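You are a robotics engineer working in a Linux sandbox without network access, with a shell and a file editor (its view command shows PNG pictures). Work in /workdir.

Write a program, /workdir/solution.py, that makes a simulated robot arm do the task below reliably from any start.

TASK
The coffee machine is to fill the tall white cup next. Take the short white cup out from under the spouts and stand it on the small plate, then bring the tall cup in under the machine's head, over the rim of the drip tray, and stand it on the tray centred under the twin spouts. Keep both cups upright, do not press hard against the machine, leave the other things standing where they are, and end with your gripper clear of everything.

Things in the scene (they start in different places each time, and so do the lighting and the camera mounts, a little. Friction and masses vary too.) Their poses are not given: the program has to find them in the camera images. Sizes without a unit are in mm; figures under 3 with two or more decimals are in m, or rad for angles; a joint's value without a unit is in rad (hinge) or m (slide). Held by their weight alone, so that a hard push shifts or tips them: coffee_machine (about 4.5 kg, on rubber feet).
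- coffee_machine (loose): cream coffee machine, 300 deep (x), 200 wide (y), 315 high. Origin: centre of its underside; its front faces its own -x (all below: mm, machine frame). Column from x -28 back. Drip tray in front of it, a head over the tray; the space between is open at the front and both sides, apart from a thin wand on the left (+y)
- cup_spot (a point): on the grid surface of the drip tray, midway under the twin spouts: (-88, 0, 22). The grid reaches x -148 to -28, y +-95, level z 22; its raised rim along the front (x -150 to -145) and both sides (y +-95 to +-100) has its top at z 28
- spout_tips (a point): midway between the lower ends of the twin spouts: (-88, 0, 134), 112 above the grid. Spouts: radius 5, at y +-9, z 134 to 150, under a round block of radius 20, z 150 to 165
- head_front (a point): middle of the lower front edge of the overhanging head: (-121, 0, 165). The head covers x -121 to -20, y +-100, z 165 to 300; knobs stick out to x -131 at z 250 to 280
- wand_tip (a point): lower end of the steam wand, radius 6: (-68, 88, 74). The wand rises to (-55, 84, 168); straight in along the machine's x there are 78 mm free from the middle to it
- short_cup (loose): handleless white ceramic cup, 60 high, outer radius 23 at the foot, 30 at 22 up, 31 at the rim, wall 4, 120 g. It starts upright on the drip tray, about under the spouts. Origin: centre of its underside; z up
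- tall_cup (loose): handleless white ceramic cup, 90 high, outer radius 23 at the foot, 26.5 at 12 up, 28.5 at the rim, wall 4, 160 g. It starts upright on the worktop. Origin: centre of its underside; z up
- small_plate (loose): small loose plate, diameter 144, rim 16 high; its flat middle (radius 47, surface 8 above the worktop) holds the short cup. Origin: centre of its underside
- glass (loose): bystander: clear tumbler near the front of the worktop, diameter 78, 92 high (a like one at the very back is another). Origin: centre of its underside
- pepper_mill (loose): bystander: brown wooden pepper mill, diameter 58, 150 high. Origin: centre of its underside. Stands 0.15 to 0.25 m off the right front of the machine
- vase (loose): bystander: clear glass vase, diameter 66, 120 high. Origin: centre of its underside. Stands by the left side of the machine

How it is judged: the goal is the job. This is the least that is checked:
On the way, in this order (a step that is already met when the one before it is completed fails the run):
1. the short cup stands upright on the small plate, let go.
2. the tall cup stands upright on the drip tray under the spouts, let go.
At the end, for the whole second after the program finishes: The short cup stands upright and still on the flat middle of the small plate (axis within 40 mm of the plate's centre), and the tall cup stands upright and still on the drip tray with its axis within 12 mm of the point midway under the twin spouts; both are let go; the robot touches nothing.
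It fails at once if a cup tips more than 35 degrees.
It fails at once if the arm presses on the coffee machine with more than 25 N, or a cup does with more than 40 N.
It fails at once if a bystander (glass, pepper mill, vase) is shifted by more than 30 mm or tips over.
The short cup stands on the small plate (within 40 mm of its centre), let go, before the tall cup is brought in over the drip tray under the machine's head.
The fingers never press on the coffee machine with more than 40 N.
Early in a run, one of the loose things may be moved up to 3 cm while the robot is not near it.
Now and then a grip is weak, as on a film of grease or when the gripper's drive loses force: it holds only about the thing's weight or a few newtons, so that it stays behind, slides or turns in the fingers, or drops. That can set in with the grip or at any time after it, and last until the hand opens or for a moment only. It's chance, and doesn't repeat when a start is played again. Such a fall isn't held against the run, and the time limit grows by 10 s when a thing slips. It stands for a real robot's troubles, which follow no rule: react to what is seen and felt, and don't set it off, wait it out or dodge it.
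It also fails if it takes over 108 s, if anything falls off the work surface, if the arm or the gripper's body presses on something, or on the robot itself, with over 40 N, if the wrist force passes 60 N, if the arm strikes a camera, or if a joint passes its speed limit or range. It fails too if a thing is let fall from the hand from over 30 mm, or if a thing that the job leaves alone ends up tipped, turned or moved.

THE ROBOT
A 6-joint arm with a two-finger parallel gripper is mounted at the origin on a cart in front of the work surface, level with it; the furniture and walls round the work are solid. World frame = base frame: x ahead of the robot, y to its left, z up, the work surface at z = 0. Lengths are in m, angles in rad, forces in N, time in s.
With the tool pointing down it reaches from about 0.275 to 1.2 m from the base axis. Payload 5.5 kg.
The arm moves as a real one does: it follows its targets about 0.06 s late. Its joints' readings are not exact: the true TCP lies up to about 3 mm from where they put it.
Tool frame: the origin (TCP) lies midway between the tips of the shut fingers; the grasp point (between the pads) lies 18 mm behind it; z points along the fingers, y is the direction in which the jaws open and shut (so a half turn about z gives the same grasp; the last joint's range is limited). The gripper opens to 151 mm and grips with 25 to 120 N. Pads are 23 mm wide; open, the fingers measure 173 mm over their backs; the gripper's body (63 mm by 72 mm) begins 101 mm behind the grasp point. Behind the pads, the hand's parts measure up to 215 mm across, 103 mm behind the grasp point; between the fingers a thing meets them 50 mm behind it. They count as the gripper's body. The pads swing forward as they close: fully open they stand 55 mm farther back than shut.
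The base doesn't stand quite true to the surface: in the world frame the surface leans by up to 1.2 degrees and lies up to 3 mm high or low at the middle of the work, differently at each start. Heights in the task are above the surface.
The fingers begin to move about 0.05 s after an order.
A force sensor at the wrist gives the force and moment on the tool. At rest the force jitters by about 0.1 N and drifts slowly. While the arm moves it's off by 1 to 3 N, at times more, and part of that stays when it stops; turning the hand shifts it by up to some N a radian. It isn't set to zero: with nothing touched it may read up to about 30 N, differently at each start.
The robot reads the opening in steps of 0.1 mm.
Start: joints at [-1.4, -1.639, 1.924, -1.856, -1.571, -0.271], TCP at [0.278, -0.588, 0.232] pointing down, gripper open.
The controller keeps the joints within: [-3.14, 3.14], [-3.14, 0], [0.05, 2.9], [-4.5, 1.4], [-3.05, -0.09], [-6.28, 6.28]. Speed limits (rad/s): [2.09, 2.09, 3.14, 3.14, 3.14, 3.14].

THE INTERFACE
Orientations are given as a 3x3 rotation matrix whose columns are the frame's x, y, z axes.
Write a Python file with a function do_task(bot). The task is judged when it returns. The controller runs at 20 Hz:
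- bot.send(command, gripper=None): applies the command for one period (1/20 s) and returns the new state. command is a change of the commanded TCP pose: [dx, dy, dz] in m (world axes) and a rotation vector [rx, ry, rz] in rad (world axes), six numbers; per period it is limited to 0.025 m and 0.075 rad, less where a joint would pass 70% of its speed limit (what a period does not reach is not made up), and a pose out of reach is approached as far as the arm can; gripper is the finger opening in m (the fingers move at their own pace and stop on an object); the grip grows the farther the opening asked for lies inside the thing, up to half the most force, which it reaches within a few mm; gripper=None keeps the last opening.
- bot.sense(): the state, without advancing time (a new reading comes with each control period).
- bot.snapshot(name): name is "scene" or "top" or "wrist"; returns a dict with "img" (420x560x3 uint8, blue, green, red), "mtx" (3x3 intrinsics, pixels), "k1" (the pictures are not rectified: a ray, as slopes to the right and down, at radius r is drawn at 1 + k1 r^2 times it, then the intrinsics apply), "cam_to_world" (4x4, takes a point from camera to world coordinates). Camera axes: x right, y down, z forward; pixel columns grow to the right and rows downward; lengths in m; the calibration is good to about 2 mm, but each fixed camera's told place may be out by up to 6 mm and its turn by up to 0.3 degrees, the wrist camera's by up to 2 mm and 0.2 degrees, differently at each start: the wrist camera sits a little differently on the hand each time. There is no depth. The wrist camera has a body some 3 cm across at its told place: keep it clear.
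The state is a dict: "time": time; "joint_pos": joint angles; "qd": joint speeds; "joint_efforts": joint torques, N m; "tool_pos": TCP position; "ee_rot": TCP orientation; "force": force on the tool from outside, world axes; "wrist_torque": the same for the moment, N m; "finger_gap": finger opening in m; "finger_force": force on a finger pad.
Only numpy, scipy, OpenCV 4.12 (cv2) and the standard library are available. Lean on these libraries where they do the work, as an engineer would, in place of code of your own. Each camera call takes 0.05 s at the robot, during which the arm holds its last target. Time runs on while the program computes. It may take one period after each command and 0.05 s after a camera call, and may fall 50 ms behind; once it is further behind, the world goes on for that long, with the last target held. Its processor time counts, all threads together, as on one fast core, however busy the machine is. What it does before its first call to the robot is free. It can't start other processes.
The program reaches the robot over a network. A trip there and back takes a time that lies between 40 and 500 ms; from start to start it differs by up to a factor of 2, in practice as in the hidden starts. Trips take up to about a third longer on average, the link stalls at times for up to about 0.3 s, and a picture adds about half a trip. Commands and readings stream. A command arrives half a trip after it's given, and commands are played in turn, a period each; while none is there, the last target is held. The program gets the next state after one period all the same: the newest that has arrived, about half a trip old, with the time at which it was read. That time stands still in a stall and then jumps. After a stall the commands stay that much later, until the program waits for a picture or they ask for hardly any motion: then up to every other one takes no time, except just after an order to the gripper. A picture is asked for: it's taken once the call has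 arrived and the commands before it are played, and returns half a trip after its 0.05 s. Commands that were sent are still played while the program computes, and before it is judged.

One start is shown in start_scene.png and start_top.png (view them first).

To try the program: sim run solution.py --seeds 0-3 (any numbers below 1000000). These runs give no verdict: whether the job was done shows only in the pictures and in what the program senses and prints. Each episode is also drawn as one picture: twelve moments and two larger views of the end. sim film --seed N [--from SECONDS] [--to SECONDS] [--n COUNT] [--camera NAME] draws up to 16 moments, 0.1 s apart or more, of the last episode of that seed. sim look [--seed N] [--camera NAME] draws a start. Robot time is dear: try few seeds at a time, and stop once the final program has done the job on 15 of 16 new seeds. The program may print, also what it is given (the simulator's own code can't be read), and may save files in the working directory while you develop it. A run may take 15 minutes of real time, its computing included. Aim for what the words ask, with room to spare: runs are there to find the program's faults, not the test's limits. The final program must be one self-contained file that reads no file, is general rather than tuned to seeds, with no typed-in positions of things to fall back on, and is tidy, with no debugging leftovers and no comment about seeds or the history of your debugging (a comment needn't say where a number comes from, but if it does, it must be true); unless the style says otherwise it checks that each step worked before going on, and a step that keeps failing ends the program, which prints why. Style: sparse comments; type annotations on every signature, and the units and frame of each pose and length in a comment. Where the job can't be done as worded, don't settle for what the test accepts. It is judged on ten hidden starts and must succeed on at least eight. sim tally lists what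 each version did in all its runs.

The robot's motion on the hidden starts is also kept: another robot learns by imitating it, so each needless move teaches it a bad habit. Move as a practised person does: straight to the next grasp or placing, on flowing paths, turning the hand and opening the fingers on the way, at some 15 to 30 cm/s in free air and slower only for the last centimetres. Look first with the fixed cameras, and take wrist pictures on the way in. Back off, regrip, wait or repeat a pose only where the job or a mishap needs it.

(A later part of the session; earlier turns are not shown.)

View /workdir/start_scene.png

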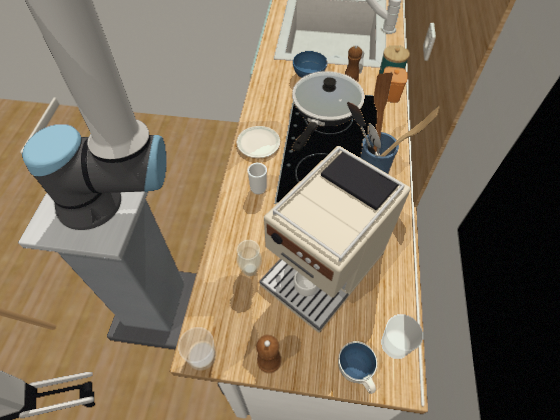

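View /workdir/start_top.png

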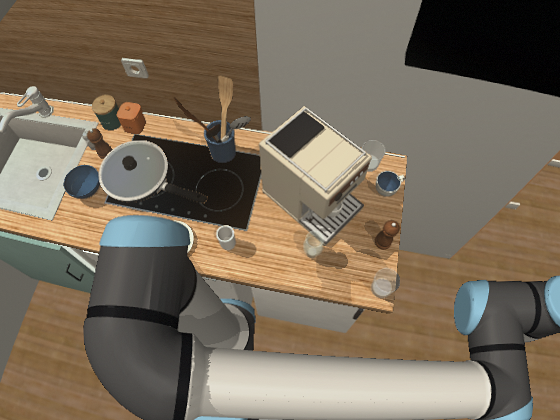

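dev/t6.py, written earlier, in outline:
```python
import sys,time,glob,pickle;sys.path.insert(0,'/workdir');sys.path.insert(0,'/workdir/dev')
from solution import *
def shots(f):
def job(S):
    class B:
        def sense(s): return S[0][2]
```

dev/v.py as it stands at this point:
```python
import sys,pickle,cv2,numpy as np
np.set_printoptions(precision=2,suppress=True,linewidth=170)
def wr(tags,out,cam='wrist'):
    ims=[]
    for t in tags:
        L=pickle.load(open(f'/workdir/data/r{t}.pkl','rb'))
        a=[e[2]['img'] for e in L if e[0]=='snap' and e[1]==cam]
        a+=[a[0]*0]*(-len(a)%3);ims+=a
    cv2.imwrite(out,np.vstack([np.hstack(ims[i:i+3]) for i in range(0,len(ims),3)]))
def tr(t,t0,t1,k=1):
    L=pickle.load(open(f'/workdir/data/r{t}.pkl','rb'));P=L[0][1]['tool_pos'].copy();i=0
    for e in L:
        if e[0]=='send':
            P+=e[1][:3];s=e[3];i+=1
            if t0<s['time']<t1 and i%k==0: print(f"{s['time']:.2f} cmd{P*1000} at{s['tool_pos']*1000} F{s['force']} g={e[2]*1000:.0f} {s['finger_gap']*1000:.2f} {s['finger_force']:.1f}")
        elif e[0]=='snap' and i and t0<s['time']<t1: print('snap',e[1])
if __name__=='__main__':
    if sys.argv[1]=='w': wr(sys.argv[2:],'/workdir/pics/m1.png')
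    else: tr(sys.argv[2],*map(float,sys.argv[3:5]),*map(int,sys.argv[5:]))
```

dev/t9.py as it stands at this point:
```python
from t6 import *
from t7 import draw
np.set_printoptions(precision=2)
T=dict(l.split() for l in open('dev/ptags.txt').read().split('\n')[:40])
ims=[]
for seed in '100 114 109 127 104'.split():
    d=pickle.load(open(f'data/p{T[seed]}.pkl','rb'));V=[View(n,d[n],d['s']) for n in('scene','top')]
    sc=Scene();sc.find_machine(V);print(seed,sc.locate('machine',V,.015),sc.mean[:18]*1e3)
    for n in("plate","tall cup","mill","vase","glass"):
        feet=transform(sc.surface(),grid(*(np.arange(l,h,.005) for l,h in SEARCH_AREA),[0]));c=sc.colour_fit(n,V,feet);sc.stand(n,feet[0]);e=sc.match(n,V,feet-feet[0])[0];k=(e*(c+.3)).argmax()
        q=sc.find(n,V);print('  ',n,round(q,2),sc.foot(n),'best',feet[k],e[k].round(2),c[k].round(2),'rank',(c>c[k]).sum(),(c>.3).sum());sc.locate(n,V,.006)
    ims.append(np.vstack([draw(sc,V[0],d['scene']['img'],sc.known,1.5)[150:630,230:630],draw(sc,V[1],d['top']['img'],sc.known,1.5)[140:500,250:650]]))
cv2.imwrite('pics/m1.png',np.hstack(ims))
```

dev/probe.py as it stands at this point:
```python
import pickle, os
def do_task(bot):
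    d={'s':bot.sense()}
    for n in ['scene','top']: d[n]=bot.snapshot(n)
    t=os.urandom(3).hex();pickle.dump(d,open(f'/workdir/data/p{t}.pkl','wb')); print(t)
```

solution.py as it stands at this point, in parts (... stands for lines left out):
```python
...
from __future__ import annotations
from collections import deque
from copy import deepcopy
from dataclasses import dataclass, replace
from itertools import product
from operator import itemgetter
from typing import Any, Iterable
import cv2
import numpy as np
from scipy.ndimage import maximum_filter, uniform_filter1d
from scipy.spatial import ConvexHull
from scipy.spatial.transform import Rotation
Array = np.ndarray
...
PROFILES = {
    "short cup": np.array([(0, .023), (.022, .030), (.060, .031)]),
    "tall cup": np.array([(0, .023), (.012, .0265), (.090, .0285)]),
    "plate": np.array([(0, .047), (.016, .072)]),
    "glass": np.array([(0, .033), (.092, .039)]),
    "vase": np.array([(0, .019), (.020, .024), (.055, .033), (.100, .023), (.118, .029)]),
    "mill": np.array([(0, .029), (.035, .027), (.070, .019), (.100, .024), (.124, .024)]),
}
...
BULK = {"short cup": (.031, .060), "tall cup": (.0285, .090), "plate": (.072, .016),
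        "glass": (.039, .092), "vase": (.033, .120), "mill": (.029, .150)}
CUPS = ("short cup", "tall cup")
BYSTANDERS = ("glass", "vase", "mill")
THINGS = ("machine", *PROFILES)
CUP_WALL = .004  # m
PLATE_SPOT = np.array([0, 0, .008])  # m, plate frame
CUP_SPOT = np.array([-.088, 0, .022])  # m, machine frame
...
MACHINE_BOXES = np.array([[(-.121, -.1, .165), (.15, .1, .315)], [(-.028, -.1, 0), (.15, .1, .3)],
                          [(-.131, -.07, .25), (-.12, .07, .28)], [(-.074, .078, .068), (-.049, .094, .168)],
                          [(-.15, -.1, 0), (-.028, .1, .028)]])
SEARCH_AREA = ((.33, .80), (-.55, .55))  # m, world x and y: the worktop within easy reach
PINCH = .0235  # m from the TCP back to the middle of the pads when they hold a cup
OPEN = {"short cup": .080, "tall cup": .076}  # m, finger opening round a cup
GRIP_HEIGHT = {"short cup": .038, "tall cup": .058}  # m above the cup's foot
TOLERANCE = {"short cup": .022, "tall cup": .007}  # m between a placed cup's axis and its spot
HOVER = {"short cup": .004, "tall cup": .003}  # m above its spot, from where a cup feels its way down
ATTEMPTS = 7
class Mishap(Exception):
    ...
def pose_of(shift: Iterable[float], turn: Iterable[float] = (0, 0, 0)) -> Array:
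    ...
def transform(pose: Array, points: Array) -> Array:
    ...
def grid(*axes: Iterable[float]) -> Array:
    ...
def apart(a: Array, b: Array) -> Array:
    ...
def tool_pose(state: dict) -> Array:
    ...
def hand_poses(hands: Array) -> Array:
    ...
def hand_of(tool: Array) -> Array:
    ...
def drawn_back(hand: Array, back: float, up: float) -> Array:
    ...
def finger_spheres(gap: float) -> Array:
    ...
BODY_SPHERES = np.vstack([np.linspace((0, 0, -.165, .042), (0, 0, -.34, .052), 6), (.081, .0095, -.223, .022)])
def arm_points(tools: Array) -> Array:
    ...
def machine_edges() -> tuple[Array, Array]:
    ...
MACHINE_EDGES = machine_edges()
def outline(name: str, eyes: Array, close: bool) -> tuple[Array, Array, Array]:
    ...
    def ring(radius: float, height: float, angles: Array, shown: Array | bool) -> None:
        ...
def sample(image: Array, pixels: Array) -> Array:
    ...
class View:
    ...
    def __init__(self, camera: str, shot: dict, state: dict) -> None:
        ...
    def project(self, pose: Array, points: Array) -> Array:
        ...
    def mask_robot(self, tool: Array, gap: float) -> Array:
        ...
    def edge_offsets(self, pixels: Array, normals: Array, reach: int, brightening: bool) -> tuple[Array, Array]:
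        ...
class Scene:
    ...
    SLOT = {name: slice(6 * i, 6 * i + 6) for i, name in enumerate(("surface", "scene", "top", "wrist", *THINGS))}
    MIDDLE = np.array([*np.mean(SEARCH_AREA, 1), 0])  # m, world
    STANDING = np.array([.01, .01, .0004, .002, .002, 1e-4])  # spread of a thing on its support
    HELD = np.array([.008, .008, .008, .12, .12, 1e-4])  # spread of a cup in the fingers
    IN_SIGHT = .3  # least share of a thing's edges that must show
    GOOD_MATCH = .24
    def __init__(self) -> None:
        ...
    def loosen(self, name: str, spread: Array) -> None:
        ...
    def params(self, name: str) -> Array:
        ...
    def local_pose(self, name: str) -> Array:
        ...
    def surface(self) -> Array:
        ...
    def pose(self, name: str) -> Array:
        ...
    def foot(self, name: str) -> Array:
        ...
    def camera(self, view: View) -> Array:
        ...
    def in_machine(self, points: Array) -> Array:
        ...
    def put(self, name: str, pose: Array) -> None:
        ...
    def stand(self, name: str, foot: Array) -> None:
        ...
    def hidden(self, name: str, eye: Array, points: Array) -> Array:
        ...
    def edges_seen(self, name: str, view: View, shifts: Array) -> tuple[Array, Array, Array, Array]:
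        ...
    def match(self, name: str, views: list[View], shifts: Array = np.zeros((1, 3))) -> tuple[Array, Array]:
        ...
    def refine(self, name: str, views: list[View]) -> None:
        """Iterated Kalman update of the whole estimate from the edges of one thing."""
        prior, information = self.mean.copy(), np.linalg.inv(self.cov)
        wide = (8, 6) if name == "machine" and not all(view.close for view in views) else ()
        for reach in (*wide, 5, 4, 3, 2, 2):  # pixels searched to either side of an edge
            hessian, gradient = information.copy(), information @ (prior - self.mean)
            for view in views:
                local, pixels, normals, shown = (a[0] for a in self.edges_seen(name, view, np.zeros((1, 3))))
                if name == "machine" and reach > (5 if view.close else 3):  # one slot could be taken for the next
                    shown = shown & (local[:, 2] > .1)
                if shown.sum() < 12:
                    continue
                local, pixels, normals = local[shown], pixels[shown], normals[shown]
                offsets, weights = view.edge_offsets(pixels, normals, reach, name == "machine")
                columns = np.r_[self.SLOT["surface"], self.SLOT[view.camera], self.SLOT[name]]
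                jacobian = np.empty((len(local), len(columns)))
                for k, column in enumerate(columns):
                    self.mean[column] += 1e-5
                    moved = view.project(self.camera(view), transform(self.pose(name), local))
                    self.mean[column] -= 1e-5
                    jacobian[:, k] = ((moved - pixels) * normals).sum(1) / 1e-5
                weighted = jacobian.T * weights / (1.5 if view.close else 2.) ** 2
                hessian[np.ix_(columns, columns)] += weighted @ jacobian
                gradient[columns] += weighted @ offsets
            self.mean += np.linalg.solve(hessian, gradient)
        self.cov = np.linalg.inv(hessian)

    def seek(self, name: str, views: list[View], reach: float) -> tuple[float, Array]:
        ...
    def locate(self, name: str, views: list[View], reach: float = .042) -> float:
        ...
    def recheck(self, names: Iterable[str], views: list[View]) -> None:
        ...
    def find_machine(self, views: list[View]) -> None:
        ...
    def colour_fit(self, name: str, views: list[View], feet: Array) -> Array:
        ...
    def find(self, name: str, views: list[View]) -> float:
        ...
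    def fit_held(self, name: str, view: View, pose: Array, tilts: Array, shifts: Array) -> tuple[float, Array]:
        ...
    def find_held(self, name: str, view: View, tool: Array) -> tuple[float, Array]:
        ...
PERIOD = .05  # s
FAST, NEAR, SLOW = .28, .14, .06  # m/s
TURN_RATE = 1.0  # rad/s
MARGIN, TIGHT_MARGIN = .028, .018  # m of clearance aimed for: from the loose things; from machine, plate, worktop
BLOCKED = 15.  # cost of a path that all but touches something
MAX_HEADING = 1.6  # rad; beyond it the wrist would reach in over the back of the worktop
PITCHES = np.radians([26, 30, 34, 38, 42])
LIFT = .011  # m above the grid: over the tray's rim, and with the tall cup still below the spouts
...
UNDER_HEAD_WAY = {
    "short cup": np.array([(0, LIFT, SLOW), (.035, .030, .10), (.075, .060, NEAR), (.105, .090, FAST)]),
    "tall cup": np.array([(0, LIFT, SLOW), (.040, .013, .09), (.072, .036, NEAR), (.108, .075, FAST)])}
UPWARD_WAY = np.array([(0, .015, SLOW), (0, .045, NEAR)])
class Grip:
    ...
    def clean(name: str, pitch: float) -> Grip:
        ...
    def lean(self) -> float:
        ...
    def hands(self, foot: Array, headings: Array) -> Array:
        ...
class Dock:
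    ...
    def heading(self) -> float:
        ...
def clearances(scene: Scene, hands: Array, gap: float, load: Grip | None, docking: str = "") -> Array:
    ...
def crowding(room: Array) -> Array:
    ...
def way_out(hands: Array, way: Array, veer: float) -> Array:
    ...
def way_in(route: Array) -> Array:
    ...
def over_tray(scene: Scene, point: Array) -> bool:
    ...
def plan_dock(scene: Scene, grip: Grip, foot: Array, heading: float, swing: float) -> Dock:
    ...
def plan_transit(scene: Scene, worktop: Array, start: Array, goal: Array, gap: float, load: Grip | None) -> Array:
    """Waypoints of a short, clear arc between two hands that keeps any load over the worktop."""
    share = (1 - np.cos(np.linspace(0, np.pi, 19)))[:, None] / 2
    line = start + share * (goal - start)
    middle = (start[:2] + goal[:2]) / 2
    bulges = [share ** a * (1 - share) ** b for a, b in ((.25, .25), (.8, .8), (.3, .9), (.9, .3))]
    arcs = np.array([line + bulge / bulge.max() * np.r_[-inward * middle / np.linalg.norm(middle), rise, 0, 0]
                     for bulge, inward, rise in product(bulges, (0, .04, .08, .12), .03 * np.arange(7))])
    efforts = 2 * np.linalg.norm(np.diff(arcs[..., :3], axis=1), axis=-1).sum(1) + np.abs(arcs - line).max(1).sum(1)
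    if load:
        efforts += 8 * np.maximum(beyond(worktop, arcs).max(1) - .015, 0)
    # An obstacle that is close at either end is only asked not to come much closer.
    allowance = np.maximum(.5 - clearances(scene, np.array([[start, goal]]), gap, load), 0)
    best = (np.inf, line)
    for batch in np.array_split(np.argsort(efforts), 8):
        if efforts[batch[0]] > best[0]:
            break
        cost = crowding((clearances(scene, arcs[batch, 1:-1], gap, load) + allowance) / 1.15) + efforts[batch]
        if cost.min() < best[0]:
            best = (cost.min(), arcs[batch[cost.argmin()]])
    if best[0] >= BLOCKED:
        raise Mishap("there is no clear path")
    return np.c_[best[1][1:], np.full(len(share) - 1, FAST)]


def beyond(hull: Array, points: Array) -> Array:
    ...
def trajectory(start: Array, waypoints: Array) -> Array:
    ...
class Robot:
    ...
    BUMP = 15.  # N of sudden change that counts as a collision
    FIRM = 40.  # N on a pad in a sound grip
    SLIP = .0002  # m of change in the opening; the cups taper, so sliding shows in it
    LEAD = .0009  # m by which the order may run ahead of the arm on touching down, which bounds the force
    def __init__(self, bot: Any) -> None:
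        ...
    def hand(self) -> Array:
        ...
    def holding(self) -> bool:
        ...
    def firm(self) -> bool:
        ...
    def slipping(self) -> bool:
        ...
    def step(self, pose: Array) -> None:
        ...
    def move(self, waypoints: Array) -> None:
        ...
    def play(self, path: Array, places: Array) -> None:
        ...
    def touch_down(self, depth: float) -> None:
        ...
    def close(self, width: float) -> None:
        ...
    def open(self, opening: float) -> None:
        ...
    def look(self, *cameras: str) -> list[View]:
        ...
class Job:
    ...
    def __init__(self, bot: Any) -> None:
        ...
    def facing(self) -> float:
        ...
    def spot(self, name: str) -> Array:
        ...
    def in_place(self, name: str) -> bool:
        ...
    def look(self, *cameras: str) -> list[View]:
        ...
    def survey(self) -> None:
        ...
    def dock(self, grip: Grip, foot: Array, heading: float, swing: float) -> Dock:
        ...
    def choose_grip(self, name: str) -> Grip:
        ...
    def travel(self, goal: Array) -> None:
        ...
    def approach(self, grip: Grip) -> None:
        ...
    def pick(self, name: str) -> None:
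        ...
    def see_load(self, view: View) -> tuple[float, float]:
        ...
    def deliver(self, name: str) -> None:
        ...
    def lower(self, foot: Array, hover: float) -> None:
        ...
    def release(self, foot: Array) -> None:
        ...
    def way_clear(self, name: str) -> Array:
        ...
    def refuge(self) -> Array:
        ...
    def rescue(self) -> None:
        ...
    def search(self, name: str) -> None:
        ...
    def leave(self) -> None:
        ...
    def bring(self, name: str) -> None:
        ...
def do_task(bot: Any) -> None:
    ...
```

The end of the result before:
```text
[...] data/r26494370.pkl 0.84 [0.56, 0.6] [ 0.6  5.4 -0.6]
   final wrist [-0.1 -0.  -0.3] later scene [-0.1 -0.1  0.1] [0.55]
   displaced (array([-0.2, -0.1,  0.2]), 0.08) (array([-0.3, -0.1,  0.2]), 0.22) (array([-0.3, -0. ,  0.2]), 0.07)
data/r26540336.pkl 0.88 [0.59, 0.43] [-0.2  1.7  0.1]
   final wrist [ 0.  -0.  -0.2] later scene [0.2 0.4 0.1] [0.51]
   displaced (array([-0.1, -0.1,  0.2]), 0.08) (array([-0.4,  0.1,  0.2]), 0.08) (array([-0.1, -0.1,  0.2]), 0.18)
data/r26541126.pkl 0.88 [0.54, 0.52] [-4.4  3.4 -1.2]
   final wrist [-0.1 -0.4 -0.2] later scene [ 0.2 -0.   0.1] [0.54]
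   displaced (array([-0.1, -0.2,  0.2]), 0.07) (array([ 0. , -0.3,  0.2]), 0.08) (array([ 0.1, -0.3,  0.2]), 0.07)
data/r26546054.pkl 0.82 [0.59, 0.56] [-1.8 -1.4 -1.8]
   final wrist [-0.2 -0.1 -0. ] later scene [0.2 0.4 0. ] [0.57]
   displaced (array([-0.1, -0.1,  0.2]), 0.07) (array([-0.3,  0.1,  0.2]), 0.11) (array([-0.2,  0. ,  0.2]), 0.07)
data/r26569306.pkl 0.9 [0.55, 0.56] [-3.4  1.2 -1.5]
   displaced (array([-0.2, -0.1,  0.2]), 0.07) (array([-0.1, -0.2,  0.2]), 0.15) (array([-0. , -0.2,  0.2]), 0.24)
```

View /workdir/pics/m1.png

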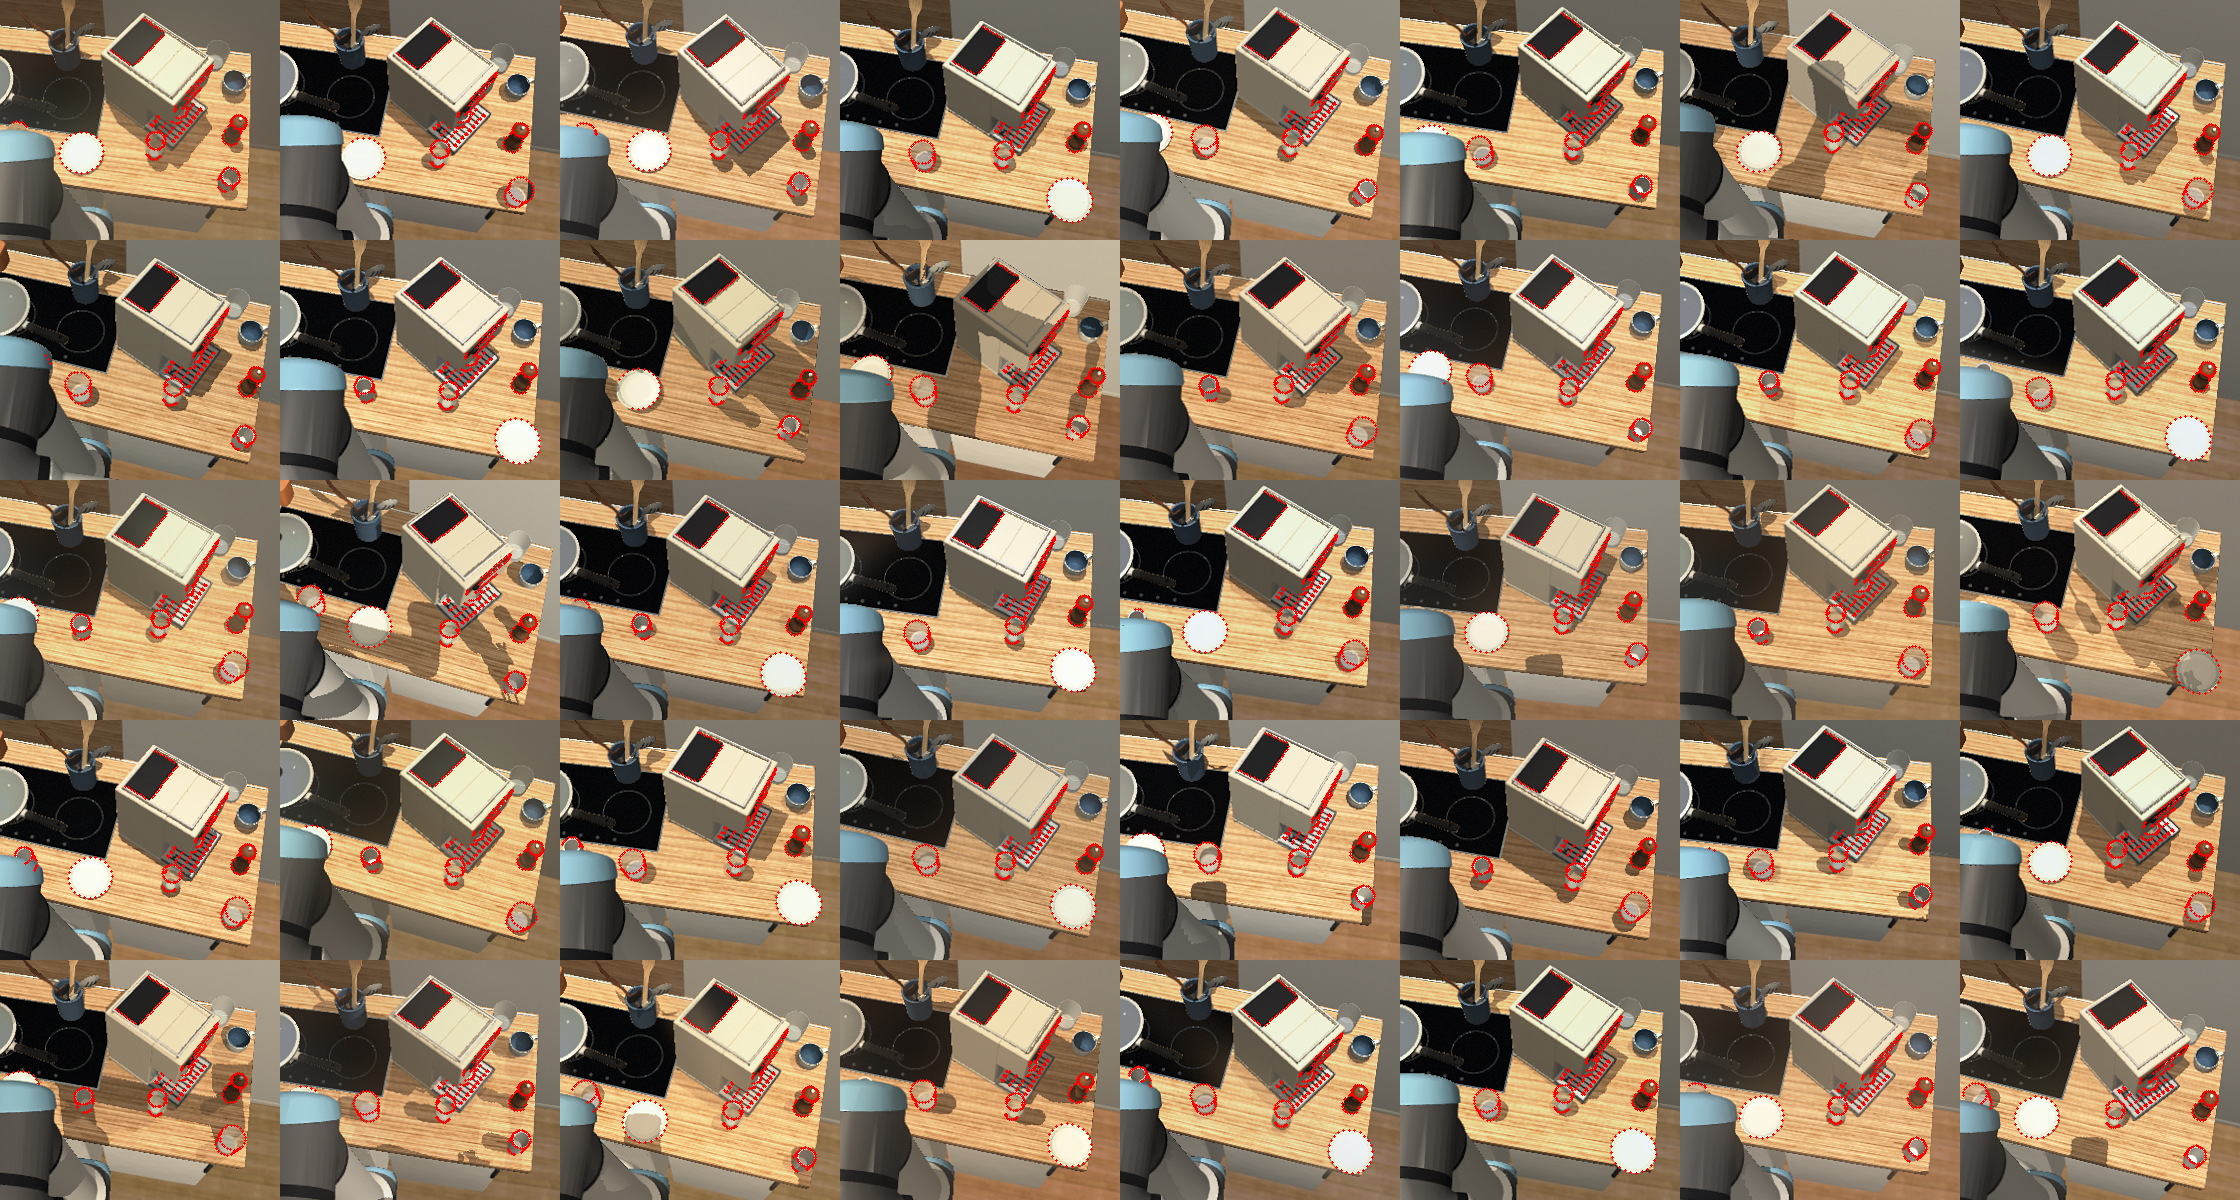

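```bash
cd /workdir; python3 - <<'E'
s=open('solution.py').read()
def rep(a,b):
    global s
    assert s.count(a)==1,a
    s=s.replace(a,b)
rep('''if name == "machine" and reach > (5 if view.close else 3):  # one slot could be taken for the next''','''if name == "machine" and not view.close and reach > 3:  # one slot could be taken for the next''')
open('solution.py','w').write(s)
E
cat > dev/t10.py <<'E'
from t6 import *
import os
np.set_printoptions(precision=2)
if not os.path.exists('dev/jobs.pkl'):
    J=[]
    for l in open('dev/ptags.txt').read().split('\n')[:40]:
        seed,t=l.split();d=pickle.load(open(f'data/p{t}.pkl','rb'));j=job([(n,d[n],d['s']) for n in('scene','top')]);j.robot.bot=None;J.append((seed,j))
    pickle.dump(J,open('dev/jobs.pkl','wb'))
R=[];Z=[];Tt=[]
for seed,j in pickle.load(open('dev/jobs.pkl','rb')):
    sc=j.scene;cur=j.robot.hand;ex=np.empty((0,6));row=[];z=[];tt=0;prev=''
    for n in CUPS:
        g=j.choose_grip(n);d1=j.dock(g,sc.foot(n),j.facing,.8);d2=j.dock(g,j.spot(n),j.facing,.8)
        a1=plan_transit(sc,j.worktop,ex[-1,:5] if len(ex) else cur,d1.empty[-1,:5],OPEN[n],None);p1=trajectory(cur,np.vstack([ex,a1]))
        a2=plan_transit(sc,j.worktop,d1.loaded[-1,:5],d2.loaded[-1,:5],.05,g);p2=trajectory(d1.loaded[0,:5],np.vstack([d1.loaded[1:],a2]))
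        k=np.argmax(np.linalg.norm(p2[:,:3]-p2[0,:3],axis=1)>(.12 if n[0]=='s' else .04));k1=np.argmax(np.linalg.norm(p1[:,:3]-p1[0,:3],axis=1)>.08)
        for p,gp,l in((p1[k1:],OPEN[n],None),(p2[k:],2*BULK[n][0],g)):
            c=clearances(sc,p[None],gp,l)[0];c[0]+=1;row.append((c.min(),c.argmin()))
        z.append(p2[:,2].max());tt+=(len(p1)+len(p2))*.05;sc.stand(n,j.spot(n));cur=d2.empty[0,:5];ex=d2.empty[1:3]
    R.append([r[0] for r in row]);Z.append(z);Tt.append(tt)
    if min(R[-1])<.55: print(seed,[f'{a:.2f}/{b}' for a,b in row],np.array(z))
print('min',np.min(R,0),'p10',np.percentile(R,10,axis=0),'zmax',np.max(Z,0),'z p75',np.percentile(Z,75,axis=0),np.mean(Tt))
E
OMP_NUM_THREADS=1 python3 dev/t10.py
python3 - <<'E'
s=open('/workdir/solution.py').read()
def rep(a,b):
    global s
    assert s.count(a)==1,a
    s=s.replace(a,b)
rep('''    allowance = np.maximum(.5 - clearances(scene, np.array([[start, goal]]), gap, load), 0)
''','''    at_ends = clearances(scene, np.array([[start, goal]]), gap, load)
    allowance, wanted = np.maximum(.3 - at_ends, 0), np.clip(at_ends, .3, 1.2)
''')
rep("+ allowance) / 1.15) + efforts[batch]","+ allowance) / wanted) + efforts[batch]")
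rep("is only asked not to come much closer","is only asked to come no closer")
open('/workdir/solution.py','w').write(s)
E
OMP_NUM_THREADS=1 python3 dev/t10.py
```

```text
121 ['0.38/11', '0.54/2', '1.27/11', '0.94/2'] [0.2  0.15]
126 ['0.51/12', '0.70/11', '1.13/7', '0.86/11'] [0.17 0.29]
min [0.38 0.54 0.97 0.78] p10 [0.72 0.78 1.   0.86] zmax [0.29 0.29] z p75 [0.23 0.23] 11.24
121 ['0.44/11', '0.54/2', '1.27/11', '0.94/2'] [0.2  0.15]
126 ['0.46/12', '0.64/11', '1.13/7', '0.86/11'] [0.16 0.29]
min [0.44 0.54 0.99 0.85] p10 [0.71 0.77 1.02 0.92] zmax [0.29 0.29] z p75 [0.26 0.24] 11.236250000000002
```

```bash
cd /workdir; cat > dev/t11.py <<'E'
from t6 import *
np.set_printoptions(precision=2)
J=dict(pickle.load(open('dev/jobs.pkl','rb')))
for seed,n in(('105','short cup'),('111','short cup'),('103','tall cup')):
    j=J[seed];sc=j.scene
    if n[0]=='t': sc.stand('short cup',j.spot('short cup'))
    g=j.choose_grip(n);d1=j.dock(g,sc.foot(n),j.facing,.8);d2=j.dock(g,j.spot(n),j.facing,.8)
    a=plan_transit(sc,j.worktop,d1.loaded[-1,:5],d2.loaded[-1,:5],.05,g);C=clearances(sc,a[:,None,:5],.05,g)
    print(seed,sc.foot('vase'),sc.foot('glass'));print(np.c_[a[:,:4],C[:,[0,2,4,-3,-2,-1]]])
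E
python3 dev/t11.py
```

```text
105 [ 0.52 -0.14  0.  ] [0.46 0.15 0.  ]
[[ 0.54 -0.24  0.22  0.75  5.61  2.78  2.53 11.89  2.36  3.35]
 [ 0.52 -0.23  0.25  0.76  5.78  2.87  2.76 11.85  3.06  4.49]
 [ 0.5  -0.21  0.27  0.77  5.82  2.74  3.15 11.43  3.55  5.64]
 [ 0.49 -0.18  0.28  0.8   5.74  2.78  3.39 10.73  3.87  6.81]
 [ 0.48 -0.15  0.29  0.83  5.55  2.88  4.22  9.76  4.05  8.  ]
 [ 0.47 -0.11  0.29  0.86  5.26  4.08  5.75  8.56  4.11  9.03]
 [ 0.46 -0.06  0.28  0.9   4.9   5.11  6.95  7.18  4.33 10.09]
 [ 0.46 -0.01  0.27  0.94  4.46  6.75  8.49  5.71  4.88 11.28]
 [ 0.45  0.04  0.25  0.98  3.98  8.35 10.48  4.25  5.78 12.58]
 [ 0.45  0.09  0.23  1.02  3.47  9.84 12.46  3.02  6.61 13.78]
 [ 0.45  0.14  0.21  1.06  2.95 11.22 13.45  2.18  7.54 14.43]
 [ 0.46  0.18  0.19  1.1   2.46 12.06 14.18  1.35  8.38 14.75]
 [ 0.46  0.22  0.16  1.14  2.02 12.04 14.28  1.07  8.78 14.89]
 [ 0.46  0.26  0.14  1.17  1.7  12.14 14.33  1.72  9.04 15.09]
 [ 0.46  0.29  0.12  1.19  1.49 12.27 14.51  2.21  9.19 15.3 ]
 [ 0.47  0.31  0.11  1.21  1.38 12.39 14.72  2.36  9.09 15.49]
 [ 0.47  0.32  0.1   1.22  1.34 12.45 14.88  2.36  8.99 15.6 ]
 [ 0.47  0.33  0.09  1.22  1.33 12.46 14.93  2.29  8.94 15.63]]
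111 [ 0.5  -0.16  0.  ] [0.47 0.12 0.  ]
[[ 0.54 -0.26  0.22  0.94  6.74  2.73  2.44 11.67  2.41  3.59]
 [ 0.52 -0.24  0.25  0.94  6.83  2.63  2.38 11.56  3.05  4.74]
 [ 0.5  -0.22  0.27  0.95  6.78  2.15  2.46 11.16  3.51  5.88]
 [ 0.49 -0.2   0.28  0.96  6.6   1.8   2.36 10.47  3.86  7.04]
 [ 0.48 -0.16  0.29  0.98  6.31  1.59  3.14  9.5   4.04  8.07]
 [ 0.47 -0.12  0.29  1.    5.93  2.4   4.36  8.31  4.04  9.1 ]
 [ 0.47 -0.07  0.28  1.02  5.47  3.5   5.33  6.94  4.23 10.23]
 [ 0.47 -0.02  0.27  1.04  4.94  4.79  6.98  5.49  4.8  11.47]
 [ 0.47  0.03  0.25  1.06  4.39  6.04  9.05  4.09  5.75 12.76]
 [ 0.47  0.08  0.23  1.08  3.81  7.2  10.51  2.99  6.67 13.55]
 [ 0.47  0.13  0.21  1.1   3.24  8.25 11.5   2.19  7.55 14.2 ]
 [ 0.48  0.17  0.18  1.12  2.7   9.17 12.27  1.4   8.07 14.44]
 [ 0.48  0.22  0.16  1.13  2.25  9.94 12.43  1.45  8.48 14.74]
 [ 0.49  0.25  0.14  1.15  1.91  9.99 12.67  2.26  8.77 15.09]
 [ 0.49  0.28  0.12  1.16  1.7  10.03 13.05  2.64  8.89 15.42]
 [ 0.5   0.3   0.1   1.17  1.6  10.06 13.43  2.67  8.8  15.69]
 [ 0.5   0.32  0.09  1.17  1.56 10.08 13.69  2.55  8.76 15.66]
 [ 0.5   0.32  0.09  1.18  1.55 10.07 13.77  2.51  8.73 15.54]]
103 [ 0.51 -0.15 -0.  ] [ 0.47  0.1  -0.  ]
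[[ 0.47  0.31  0.11  1.32  1.63  8.92 11.79  2.44  6.87 13.99]
 [ 0.47  0.3   0.12  1.31  1.72  8.92 11.61  2.59  7.02 13.87]
 [ 0.46  0.27  0.13  1.29  1.89  8.92 11.38  2.81  7.26 13.68]
 [ 0.46  0.25  0.15  1.27  2.16  8.95 11.22  2.54  7.42 13.46]
 [ 0.46  0.21  0.17  1.25  2.53  9.04 11.28  1.62  7.39 13.27]
 [ 0.45  0.17  0.19  1.22  2.97  9.33 11.59  1.25  7.25 13.14]
 [ 0.45  0.12  0.22  1.19  3.47  8.73 11.3   1.85  6.98 13.11]
 [ 0.45  0.08  0.24  1.16  3.99  7.74 10.7   2.62  6.35 12.94]
 [ 0.45  0.03  0.26  1.12  4.53  6.62  9.58  3.54  5.21 12.42]
 [ 0.46 -0.02  0.27  1.09  5.05  5.42  7.64  4.81  4.3  11.48]
 [ 0.46 -0.07  0.28  1.05  5.54  4.19  6.04  6.17  3.78 10.28]
 [ 0.47 -0.12  0.29  1.02  5.98  3.11  5.04  7.48  3.63  9.2 ]
 [ 0.48 -0.16  0.29  0.99  6.34  2.07  3.76  8.63  3.61  8.12]
 [ 0.49 -0.19  0.29  0.97  6.6   1.78  2.69  9.57  3.44  6.9 ]
 [ 0.5  -0.22  0.27  0.95  6.76  1.97  2.48 10.25  3.19  5.72]
 [ 0.52 -0.24  0.25  0.93  6.8   2.27  2.28 10.67  2.82  4.57]
 [ 0.54 -0.25  0.22  0.92  6.71  2.42  1.99 10.83  2.32  3.48]
 [ 0.58 -0.25  0.15  0.92  6.41  1.75  3.36 10.69  2.    1.42]]
```

```bash
cd /workdir; python3 - <<'E'
s=open('/workdir/solution.py').read()
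a=s.index("    bulges = [share ** a");b=s.index("    if load:\n        efforts +=")
s=s[:a]+'''    bulges = [bulge / bulge.max() for bulge in (share ** a * (1 - share) ** b
                                                for a, b in ((.45, .45), (.3, .9), (.9, .3)))]
    top, level = max(start[2], goal[2]), line[:, 2:3]  # m, world z
    swerves = [0 * share] + [depth * bulge for depth, bulge in product((.04, .08, .12), bulges)]  # m, towards the base
    rises = [0 * share] + [height * bulge for height, bulge in product((.03, .06), bulges)]  # m
    rises += [np.minimum(height * bulges[0], top + ceiling - level)
              for height, ceiling in product((.12, .2), (0, .03, .055, .08, .12))]
    inward, up = np.r_[-middle / np.linalg.norm(middle), 0, 0, 0], np.eye(5)[2]
    arcs = np.array([line + swerve * inward + rise * up for swerve, rise in product(swerves, rises)])
    efforts = 2 * np.linalg.norm(np.diff(arcs[..., :3], axis=1), axis=-1).sum(1) + np.abs(arcs - line).max(1).sum(1)
'''+s[b:]
s=s.replace("np.argsort(efforts), 8)","np.argsort(efforts), 12)")
open('/workdir/solution.py','w').write(s)
E
time OMP_NUM_THREADS=1 python3 dev/t10.py; awk 'length>120' solution.py; cat solution.py dev/rec.py > dev/cur.py; sim run dev/cur.py --seeds 121,126,15,119,114,100 2>&1 | tee dev/out3.txt | grep -v drawn | cut -c1-400
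```

```text
121 ['0.44/11', '0.54/2', '1.34/11', '0.94/2'] [0.2  0.15]
126 ['0.46/12', '0.66/11', '1.12/7', '0.86/11'] [0.16 0.24]
min [0.44 0.54 0.99 0.85] p10 [0.71 0.8  1.02 0.98] zmax [0.21 0.24] z p75 [0.21 0.24] 11.26125
seed 121: ran (27.31 s, 1.52 s of it while the program computed)
  peaks (forces smoothed over 0.04 s; joint_speed as a share of its limit): {'wrist_N': 22.52, 'joint_speed': 0.38}
  printed:
    log ecb213
      loc machine q=0.47 [-1.7 -0.7 -1.1];  loc machine q=0.55 [1.8 1.1 0.7];  loc short cup q=0.42 [-3.8  7.6 -0.5];  held q=0.67 [ 2.1  2.4 -1.9] tilt 0.4;  touch 0.3 hand [67. 26.]
      loc short cup q=0.60 [ 0.1 -0.7  0.2];  loc tall cup q=0.63 [19.5  0.3 -0.5];  held q=0.67 [ 1.4  0.6 -1.2] tilt 0.2;  touch -1.3 hand [39. 26.]
      loc tall cup q=0.40 [-0.8 -1.6 -0.5];  loc tall cup q=0.43 [ 0.2  0.1 -0.2];Done. As seen: short cup 0.8 mm from the plate's centre, tall cup 1.8 mm from the spot.
seed 126: ran (29.55 s, 1.66 s of it while the program computed)
  peaks (forces smoothed over 0.04 s; joint_speed as a share of its limit): {'wrist_N': 16.2, 'joint_speed': 0.55}
  printed:
    log a25189
      loc machine q=0.50 [-1.2 -1.6  1.8];  loc machine q=0.57 [-2.6 -2.  -1.4];  loc short cup q=0.47 [ 5.2  3.9 -0.2];  loc tall cup q=0.63 [10.8 16.  -0.2];  held q=0.60 [ 0.4  0.5 -0.9] tilt 0.8;  touch -0.9 hand [69. 42.]
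      loc short cup q=0.56 [-0.4 -1.3 -0.4];  loc tall cup q=0.70 [-1.6 -2.5 -1. ];  held q=0.67 [-0.4  0.1  0.4] tilt 0.3;  touch -0.3 hand [46. 29.]
      loc tall cup q=0.41 [ 0.  -1.4 -0.6];  loc tall cup q=0.40 [ 0.8  0.1 -0.1];Done. As seen: short cup 1.6 mm from the plate's centre, tall cup 1.8 mm from the spot.
seed 15: ran (30.02 s, 1.49 s of it while the program computed)
  peaks (forces smoothed over 0.04 s; joint_speed as a share of its limit): {'wrist_N': 10.86, 'joint_speed': 0.45}
  printed:
    log 736cd8
      loc machine q=0.50 [ 2.   4.4 -1.4];  loc machine q=0.60 [-2.1  2.8 -1.5];  loc short cup q=0.57 [ 3.9 -5.  -0.4];  loc plate q=0.66 [-12.9 -23.5  -0.2];  held q=0.61 [-1.3  1.9 -0.6] tilt 0.4;  touch -1.4 hand [68. 43.]
      loc short cup q=0.57 [ 0.  -1.  -0.8];  loc tall cup q=0.69 [ 1.2 -0.7 -1.3];  held q=0.69 [ 0.2  2.7 -1.2] tilt 0.3;  touch -1.2 hand [41. 27.]
      loc tall cup q=0.57 [ 0.  -0.5 -0.5];  loc tall cup q=0.55 [ 0.  -0.  -0.2];Done. As seen: short cup 1.4 mm from the plate's centre, tall cup 1.2 mm from the spot.
seed 119: ran (29.46 s, 1.98 s of it while the program computed)
  peaks (forces smoothed over 0.04 s; joint_speed as a share of its limit): {'wrist_N': 13.55, 'joint_speed': 0.43}
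  printed:
    log 427b30
      loc machine q=0.43 [-1.9 -1.1  0.3];  loc machine q=0.62 [ 1.4 -0.4 -2.6];  loc short cup q=0.55 [-0.7  2.9  0. ];  loc plate q=0.58 [-17.1 -16.3  -0.1];  held q=0.58 [0.5 2.1 2.7] tilt 4.3;  touch -1.8 hand [68. 38.]
      loc short cup q=0.59 [-0.5 -0.9 -1.5];  loc tall cup q=0.71 [ 1.1 -4.9 -1.7];  held q=0.68 [0.4 0.3 0.2] tilt 0.1;  touch -1.0 hand [49. 34.]
      loc tall cup q=0.53 [-0.1 -1.1 -0.5];  loc tall cup q=0.53 [ 0.1 -0.4 -0.1];Done. As seen: short cup 1.7 mm from the plate's centre, tall cup 1.7 mm from the spot.
seed 114: ran (28.2 s, 1.73 s of it while the program computed)
  peaks (forces smoothed over 0.04 s; joint_speed as a share of its limit): {'wrist_N': 14.15, 'joint_speed': 0.5}
  printed:
    log f65253
      loc machine q=0.38 [ 4.6 -1.   2. ];  loc machine q=0.56 [ 4.3 -1.5 -1.6];  loc short cup q=0.56 [-0.7  4.  -0.3];  loc tall cup q=0.62 [25.7 -0.5  0.3];  held q=0.62 [-0.1  0.5 -0.7] tilt 0.6;  touch -3.0 hand [78. 34.]
      loc short cup q=0.58 [ 0.7 -1.8 -2.2];  loc tall cup q=0.68 [ 0.6 -1.3 -0.2];  held q=0.68 [ 1.5  1.5 -1.4] tilt 0.5;  touch -1.3 hand [41. 26.]
      loc tall cup q=0.55 [-0.9 -2.  -0.5];  loc tall cup q=0.51 [ 0.2  0.2 -0.1];Done. As seen: short cup 3.2 mm from the plate's centre, tall cup 2.5 mm from the spot.
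seed 100: ran (27.2 s, 1.44 s of it while the program computed)
  peaks (forces smoothed over 0.04 s; joint_speed as a share of its limit): {'wrist_N': 25.63, 'joint_speed': 0.38}
  printed:
    log 790378
      loc machine q=0.43 [-2.1  0.5 -0.8];  loc machine q=0.50 [-2.8  4.6 -1.9];  loc short cup q=0.50 [-1.6  7.5 -0.2];  held q=0.68 [ 0.9  0.7 -0.3] tilt 0.4;  touch -1.9 hand [63. 26.]
      loc short cup q=0.64 [-0.5 -1.8 -1.2];  loc tall cup q=0.69 [-16.    9.   -0.8];  held q=0.69 [ 1.   0.7 -1. ] tilt 0.5;  touch -1.7 hand [35. 26.]
      loc tall cup q=0.52 [-1.  -1.7 -0.7];  loc tall cup q=0.52 [ 0.2 -0.3 -0.1];Done. As seen: short cup 2.6 mm from the plate's centre, tall cup 2.5 mm from the spot.
6 run

real	0m11.390s
user	0m10.527s
sys	0m0.852s
```

```bash
cd /workdir; python3 - <<'E'
import pickle,numpy as np,glob,os
np.set_printoptions(precision=0,suppress=True,linewidth=200)
for f in sorted(glob.glob('data/r*.pkl'),key=os.path.getmtime)[9:]:
    L=pickle.load(open(f,'rb'));S=[e[-1] for e in L if e[0]!='snap'];F=np.array([s['force'] for s in S]);out=[];last=-9
    for i in range(12,len(S)):
        d=F[i]-np.median(F[max(0,i-25):i],0)
        if np.linalg.norm(d)>9 and S[i]['time']>last+.6: last=S[i]['time'];out.append(f"t{last:.1f} {d} g{S[i]['finger_gap']*1e3:.0f} f{S[i]['finger_force']:.0f}")
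    print(f[6:-4],out)
E
python3 dev/v.py t 790378 5.6 7.6 | cut -c1-125;  python3 dev/v.py t ecb213 5.8 7.6 | cut -c1-125
```

```text
3fb1e0 ['t6.5 [ 0.  0. 11.] g60 f62']
b2c148 ['t13.3 [-2. -1. 12.] g60 f64', 't19.6 [-2.  1. 13.] g54 f63', 't25.2 [-2.  1.  9.] g54 f63']
ee8635 ['t14.5 [-2. -1. 10.] g60 f64', 't26.8 [-2.  1.  9.] g52 f68']
01a072 ['t6.8 [-3.  3. 12.] g59 f23', 't8.9 [-2.  1. 11.] g58 f68', 't10.4 [-1.  1.  9.] g59 f19', 't13.1 [-1. 10.  2.] g58 f63', 't18.1 [-2. -1. 11.] g58 f64', 't29.9 [-2.  1.  9.] g54 f63']
482871 ['t7.0 [-5.  0. 18.] g60 f43', 't14.5 [-2. -1.  9.] g59 f64', 't20.9 [-3. -1. 17.] g54 f34', 't26.3 [-3. -0. 11.] g53 f63']
d99b18 ['t14.1 [-2.  0. 10.] g59 f64', 't18.4 [-0. -0. 13.] g54 f44', 't28.1 [-1.  1. 10.] g53 f63']
ef17df ['t6.9 [-2.  1. 16.] g60 f61', 't15.3 [-2. -1.  9.] g58 f69', 't21.8 [-5. -1.  9.] g55 f23', 't27.3 [-2. -0. 10.] g54 f63']
d06319 ['t14.4 [-3. -1. 11.] g59 f68', 't20.0 [-2. -3. 18.] g55 f50', 't27.1 [-2.  0. 10.] g53 f63']
d8654e ['t13.1 [-2.  1. 10.] g59 f63', 't19.1 [-1. -1. 17.] g54 f46', 't25.1 [-3.  1. 10.] g54 f63', 't31.3 [-2.  1. 10.] g53 f63']
80c56f ['t13.6 [-2.  0. 10.] g60 f64', 't27.7 [-1.  2.  9.] g53 f63']
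9c85f7 ['t6.4 [-3.  2. 17.] g58 f55', 't14.5 [-2. -1. 12.] g58 f64', 't19.5 [-1.  0.  9.] g54 f62', 't25.9 [ 2. -1. 10.] g54 f19', 't31.9 [-1.  1.  9.] g53 f63']
364aa3 ['t6.3 [ 1. -1. 11.] g60 f34', 't20.6 [-3. -0. 13.] g59 f64', 't26.5 [ 0.  1. 14.] g53 f49', 't33.5 [-1.  1. 12.] g53 f63']
2d9d1e ['t16.4 [-2.  1. 10.] g59 f64', 't17.9 [-4.  4. 26.] g59 f59', 't34.8 [-3.  0. 11.] g53 f63']
ecb213 ['t12.8 [-3. -1. 14.] g60 f64', 't23.8 [-2.  1. 11.] g53 f63']
427b30 ['t12.6 [-2. -0. 10.] g58 f67', 't18.7 [-3. -1. 10.] g54 f21', 't21.4 [  0. -11.   1.] g53 f63', 't26.0 [-1.  0.  9.] g53 f63']
a25189 ['t12.6 [-1.  2. 10.] g60 f64', 't26.1 [-1.  2. 11.] g54 f63']
736cd8 ['t6.5 [-0.  0. 11.] g60 f62', 't14.9 [-2. -1. 10.] g60 f64', 't26.4 [-2. -0. 11.] g54 f63']
f65253 ['t14.2 [-2. -0. 12.] g58 f64', 't18.6 [-2.  1. 11.] g54 f62']
790378 ['t6.3 [-4.  2. 10.] g61 f29', 't13.3 [-3. -0. 14.] g60 f64', 't18.8 [-3.  0. 13.] g53 f45', 't23.8 [-1.  1. 10.] g53 f63']
5.64 cmd[ 662.4  -165.2    53.15] at[ 649.01 -178.71   64.78] F[ 9.8  -9.11 -3.63] g=80 80.04 0.0
5.69 cmd[ 665.09 -162.46   50.8 ] at[ 652.49 -175.27   61.78] F[ 9.85 -9.81 -3.78] g=80 80.04 0.0
5.73 cmd[ 667.3  -160.19   48.86] at[ 655.25 -172.48   59.39] F[ 9.94 -8.95 -3.07] g=80 80.04 0.0
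5.79 cmd[ 668.93 -158.53   47.44] at[ 658.98 -168.67   56.13] F[ 9.73 -8.97 -3.35] g=80 80.04 0.0
5.83 cmd[ 669.97 -157.47   46.53] at[ 661.5  -166.07   53.9 ] F[10.08 -8.96 -3.26] g=80 80.04 0.0
5.89 cmd[ 670.55 -156.88   46.02] at[ 664.67 -162.75   51.09] F[ 9.96 -8.21 -3.8 ] g=80 80.04 0.0
5.94 cmd[ 670.8  -156.61   45.8 ] at[ 666.93 -160.4    49.1 ] F[10.08 -8.67 -3.54] g=80 80.04 0.0
5.99 cmd[ 670.87 -156.55   45.74] at[ 668.61 -158.6    47.58] F[ 9.96 -7.89 -3.58] g=80 80.04 0.0
6.04 cmd[ 670.87 -156.55   45.74] at[ 669.74 -157.42   46.58] F[ 9.71 -8.42 -3.23] g=50 80.04 0.0
6.09 cmd[ 670.87 -156.55   45.74] at[ 670.4  -156.77   46.01] F[ 9.7  -8.48 -3.61] g=50 80.04 0.0
6.14 cmd[ 670.87 -156.55   45.74] at[ 670.73 -156.49   45.76] F[ 9.52 -8.85 -3.14] g=50 80.04 0.0
6.19 cmd[ 670.87 -156.55   45.74] at[ 670.84 -156.42   45.69] F[ 9.52 -8.95 -3.36] g=50 80.04 0.0
6.24 cmd[ 670.87 -156.55   45.74] at[ 670.87 -156.47   45.7 ] F[ 9.64 -8.51 -3.37] g=50 74.94 0.0
6.29 cmd[ 670.87 -156.55   45.74] at[ 670.87 -156.51   45.72] F[ 9.55 -8.87 -3.26] g=50 67.05 0.0
6.33 cmd[ 670.87 -156.55   45.74] at[ 670.89 -156.52   45.76] F[ 5.97 -7.06  7.03] g=50 60.78 29.0
6.38 cmd[ 670.87 -156.55   45.74] at[ 671.07 -156.67   46.  ] F[ 8.99 -8.48  2.04] g=50 59.62 62.9
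snap scene
6.75 cmd[ 670.87 -156.55   45.86] at[ 671.07 -156.67   46.01] F[ 8.94 -8.54  1.56] g=50 59.62 62.9
6.83 cmd[ 670.88 -156.55   46.22] at[ 671.06 -156.66   46.  ] F[ 9.26 -8.56  1.72] g=50 59.62 62.9
6.88 cmd[ 670.89 -156.56   46.94] at[ 671.06 -156.66   46.  ] F[ 9.17 -8.43  1.57] g=50 59.62 62.9
6.90 cmd[ 670.89 -156.6    48.14] at[ 671.06 -156.67   46.01] F[ 9.14 -8.54  1.19] g=50 59.62 63.0
6.97 cmd[ 670.76 -156.79   49.9 ] at[ 671.   -156.64   46.13] F[ 9.99 -9.04 -3.47] g=50 59.62 63.5
7.02 cmd[ 670.39 -157.28   52.1 ] at[ 670.87 -156.57   46.25] F[ 9.29 -8.75 -5.65] g=50 59.62 63.6
7.07 cmd[ 669.65 -158.19   54.57] at[ 670.79 -156.48   46.79] F[ 9.58 -9.03 -5.62] g=50 59.62 63.6
7.12 cmd[ 668.42 -159.65   57.18] at[ 670.72 -156.56   48.12] F[ 9.7  -8.87 -5.89] g=50 59.62 63.6
7.17 cmd[ 666.62 -161.75   59.8 ] at[ 670.61 -156.7    49.53] F[ 9.32 -9.13 -5.24] g=50 59.62 63.6
7.22 cmd[ 664.38 -164.35   62.32] at[ 670.15 -157.2    52.02] F[10.05 -8.32 -5.31] g=50 59.62 63.6
7.28 cmd[ 661.81 -167.32   64.77] at[ 669.4  -158.13   54.51] F[ 9.99 -8.63 -5.23] g=50 59.62 63.6
7.33 cmd[ 659.   -170.52   67.19] at[ 668.16 -159.61   57.12] F[ 9.76 -8.58 -5.02] g=50 59.62 63.6
7.38 cmd[ 656.   -173.81   69.67] at[ 666.38 -161.69   59.74] F[ 9.85 -8.43 -5.13] g=50 59.62 63.6
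7.42 cmd[ 652.82 -177.05   72.29] at[ 664.16 -164.3    62.28] F[ 9.43 -8.34 -5.57] g=50 59.62 63.6
7.47 cmd[ 649.36 -180.24   75.13] at[ 661.6  -167.28   64.74] F[ 9.67 -8.23 -5.19] g=50 59.62 63.6
7.53 cmd[ 645.56 -183.34   78.25] at[ 659.09 -170.31   67.02] F[10.27 -8.36 -5.25] g=50 59.62 63.6
7.58 cmd[ 641.35 -186.34   81.69] at[ 656.28 -173.29   69.29] F[10.11 -9.02 -5.23] g=50 59.62 63.6
5.82 cmd[ 688.17 -170.52   52.03] at[ 675.04 -181.58   62.52] F[-3.28 -5.53 -1.4 ] g=80 80.04 0.0
5.87 cmd[ 689.62 -169.28   50.86] at[ 678.52 -178.64   59.73] F[-3.85 -6.41 -0.59] g=80 80.04 0.0
5.92 cmd[ 690.5  -168.54   50.16] at[ 682.31 -175.41   56.68] F[-3.44 -5.79 -1.05] g=80 80.04 0.0
5.97 cmd[ 690.95 -168.16   49.8 ] at[ 684.7  -173.33   54.73] F[-3.56 -5.36 -1.53] g=80 80.04 0.0
6.01 cmd[ 691.1  -168.04   49.68] at[ 686.74 -171.54   53.06] F[-3.7  -6.06 -1.45] g=80 80.04 0.0
6.07 cmd[ 691.1  -168.03   49.68] at[ 688.88 -169.66   51.3 ] F[-3.31 -5.05 -1.55] g=80 80.04 0.0
6.12 cmd[ 691.1  -168.03   49.68] at[ 690.17 -168.55   50.25] F[-3.28 -5.76 -1.21] g=50 80.04 0.0
6.17 cmd[ 691.1  -168.03   49.68] at[ 690.69 -168.13   49.85] F[-3.45 -6.1  -0.66] g=50 80.04 0.0
6.22 cmd[ 691.1  -168.03   49.68] at[ 691.   -167.92   49.64] F[-3.91 -5.62 -1.09] g=50 80.04 0.0
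6.26 cmd[ 691.1  -168.03   49.68] at[ 691.08 -167.9    49.6 ] F[-3.65 -6.27 -0.97] g=50 80.04 0.0
6.33 cmd[ 691.1  -168.03   49.68] at[ 691.11 -167.97   49.63] F[-3.58 -6.08 -1.02] g=50 76.21 0.0
6.37 cmd[ 691.1  -168.03   49.68] at[ 691.1  -167.99   49.65] F[-4.03 -6.27 -0.9 ] g=50 69.72 0.0
6.42 cmd[ 691.1  -168.03   49.68] at[ 691.11 -167.99   49.67] F[-2.92 -7.37  5.09] g=50 61.83 9.6
6.47 cmd[ 691.1  -168.03   49.68] at[ 691.31 -168.16   49.94] F[-4.52 -5.47  2.96] g=50 59.86 63.1
snap scene
6.81 cmd[ 691.1  -168.03   49.8 ] at[ 691.29 -168.15   49.94] F[-4.01 -5.69  3.21] g=50 59.86 63.1
6.87 cmd[ 691.11 -168.04   50.16] at[ 691.3  -168.16   49.95] F[-4.11 -5.52  3.38] g=50 59.86 63.1
6.91 cmd[ 691.12 -168.04   50.88] at[ 691.29 -168.15   49.94] F[-4.39 -5.78  3.01] g=50 59.86 63.1
6.95 cmd[ 691.11 -168.08   52.07] at[ 691.29 -168.16   49.96] F[-3.99 -5.62  2.8 ] g=50 59.86 63.2
7.00 cmd[ 690.95 -168.28   53.83] at[ 691.26 -168.15   50.  ] F[-3.54 -5.92  0.61] g=50 59.86 63.4
7.03 cmd[ 690.51 -168.75   56.02] at[ 691.19 -168.1    50.06] F[-3.99 -6.09 -1.54] g=50 59.86 63.6
7.11 cmd[ 689.66 -169.61   58.49] at[ 691.04 -167.97   50.59] F[-4.17 -5.9  -2.35] g=50 59.86 63.6
7.15 cmd[ 688.26 -170.99   61.09] at[ 691.01 -167.99   51.39] F[-3.94 -5.74 -2.33] g=50 59.86 63.6
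7.19 cmd[ 686.24 -172.93   63.7 ] at[ 690.92 -168.11   52.58] F[-4.13 -5.47 -2.47] g=50 59.86 63.6
7.24 cmd[ 683.74 -175.33   66.22] at[ 690.65 -168.34   54.47] F[-3.98 -5.71 -1.97] g=50 59.86 63.6
7.31 cmd[ 680.89 -178.06   68.66] at[ 689.77 -169.22   57.58] F[-3.6  -5.41 -2.07] g=50 59.86 63.6
7.36 cmd[ 677.78 -180.99   71.09] at[ 688.55 -170.42   60.16] F[-4.39 -5.28 -2.53] g=50 59.86 63.6
7.41 cmd[ 674.47 -183.98   73.57] at[ 686.74 -172.17   62.78] F[-4.19 -5.83 -2.81] g=50 59.86 63.6
7.46 cmd[ 670.98 -186.91   76.21] at[ 684.41 -174.44   65.35] F[-3.66 -5.87 -2.61] g=50 59.86 63.6
7.51 cmd[ 667.22 -189.74   79.07] at[ 681.67 -177.09   67.83] F[-3.63 -6.02 -1.52] g=50 59.86 63.6
7.56 cmd[ 663.12 -192.47   82.21] at[ 678.64 -179.98   70.28] F[-3.97 -5.5  -2.35] g=50 59.86 63.6
```

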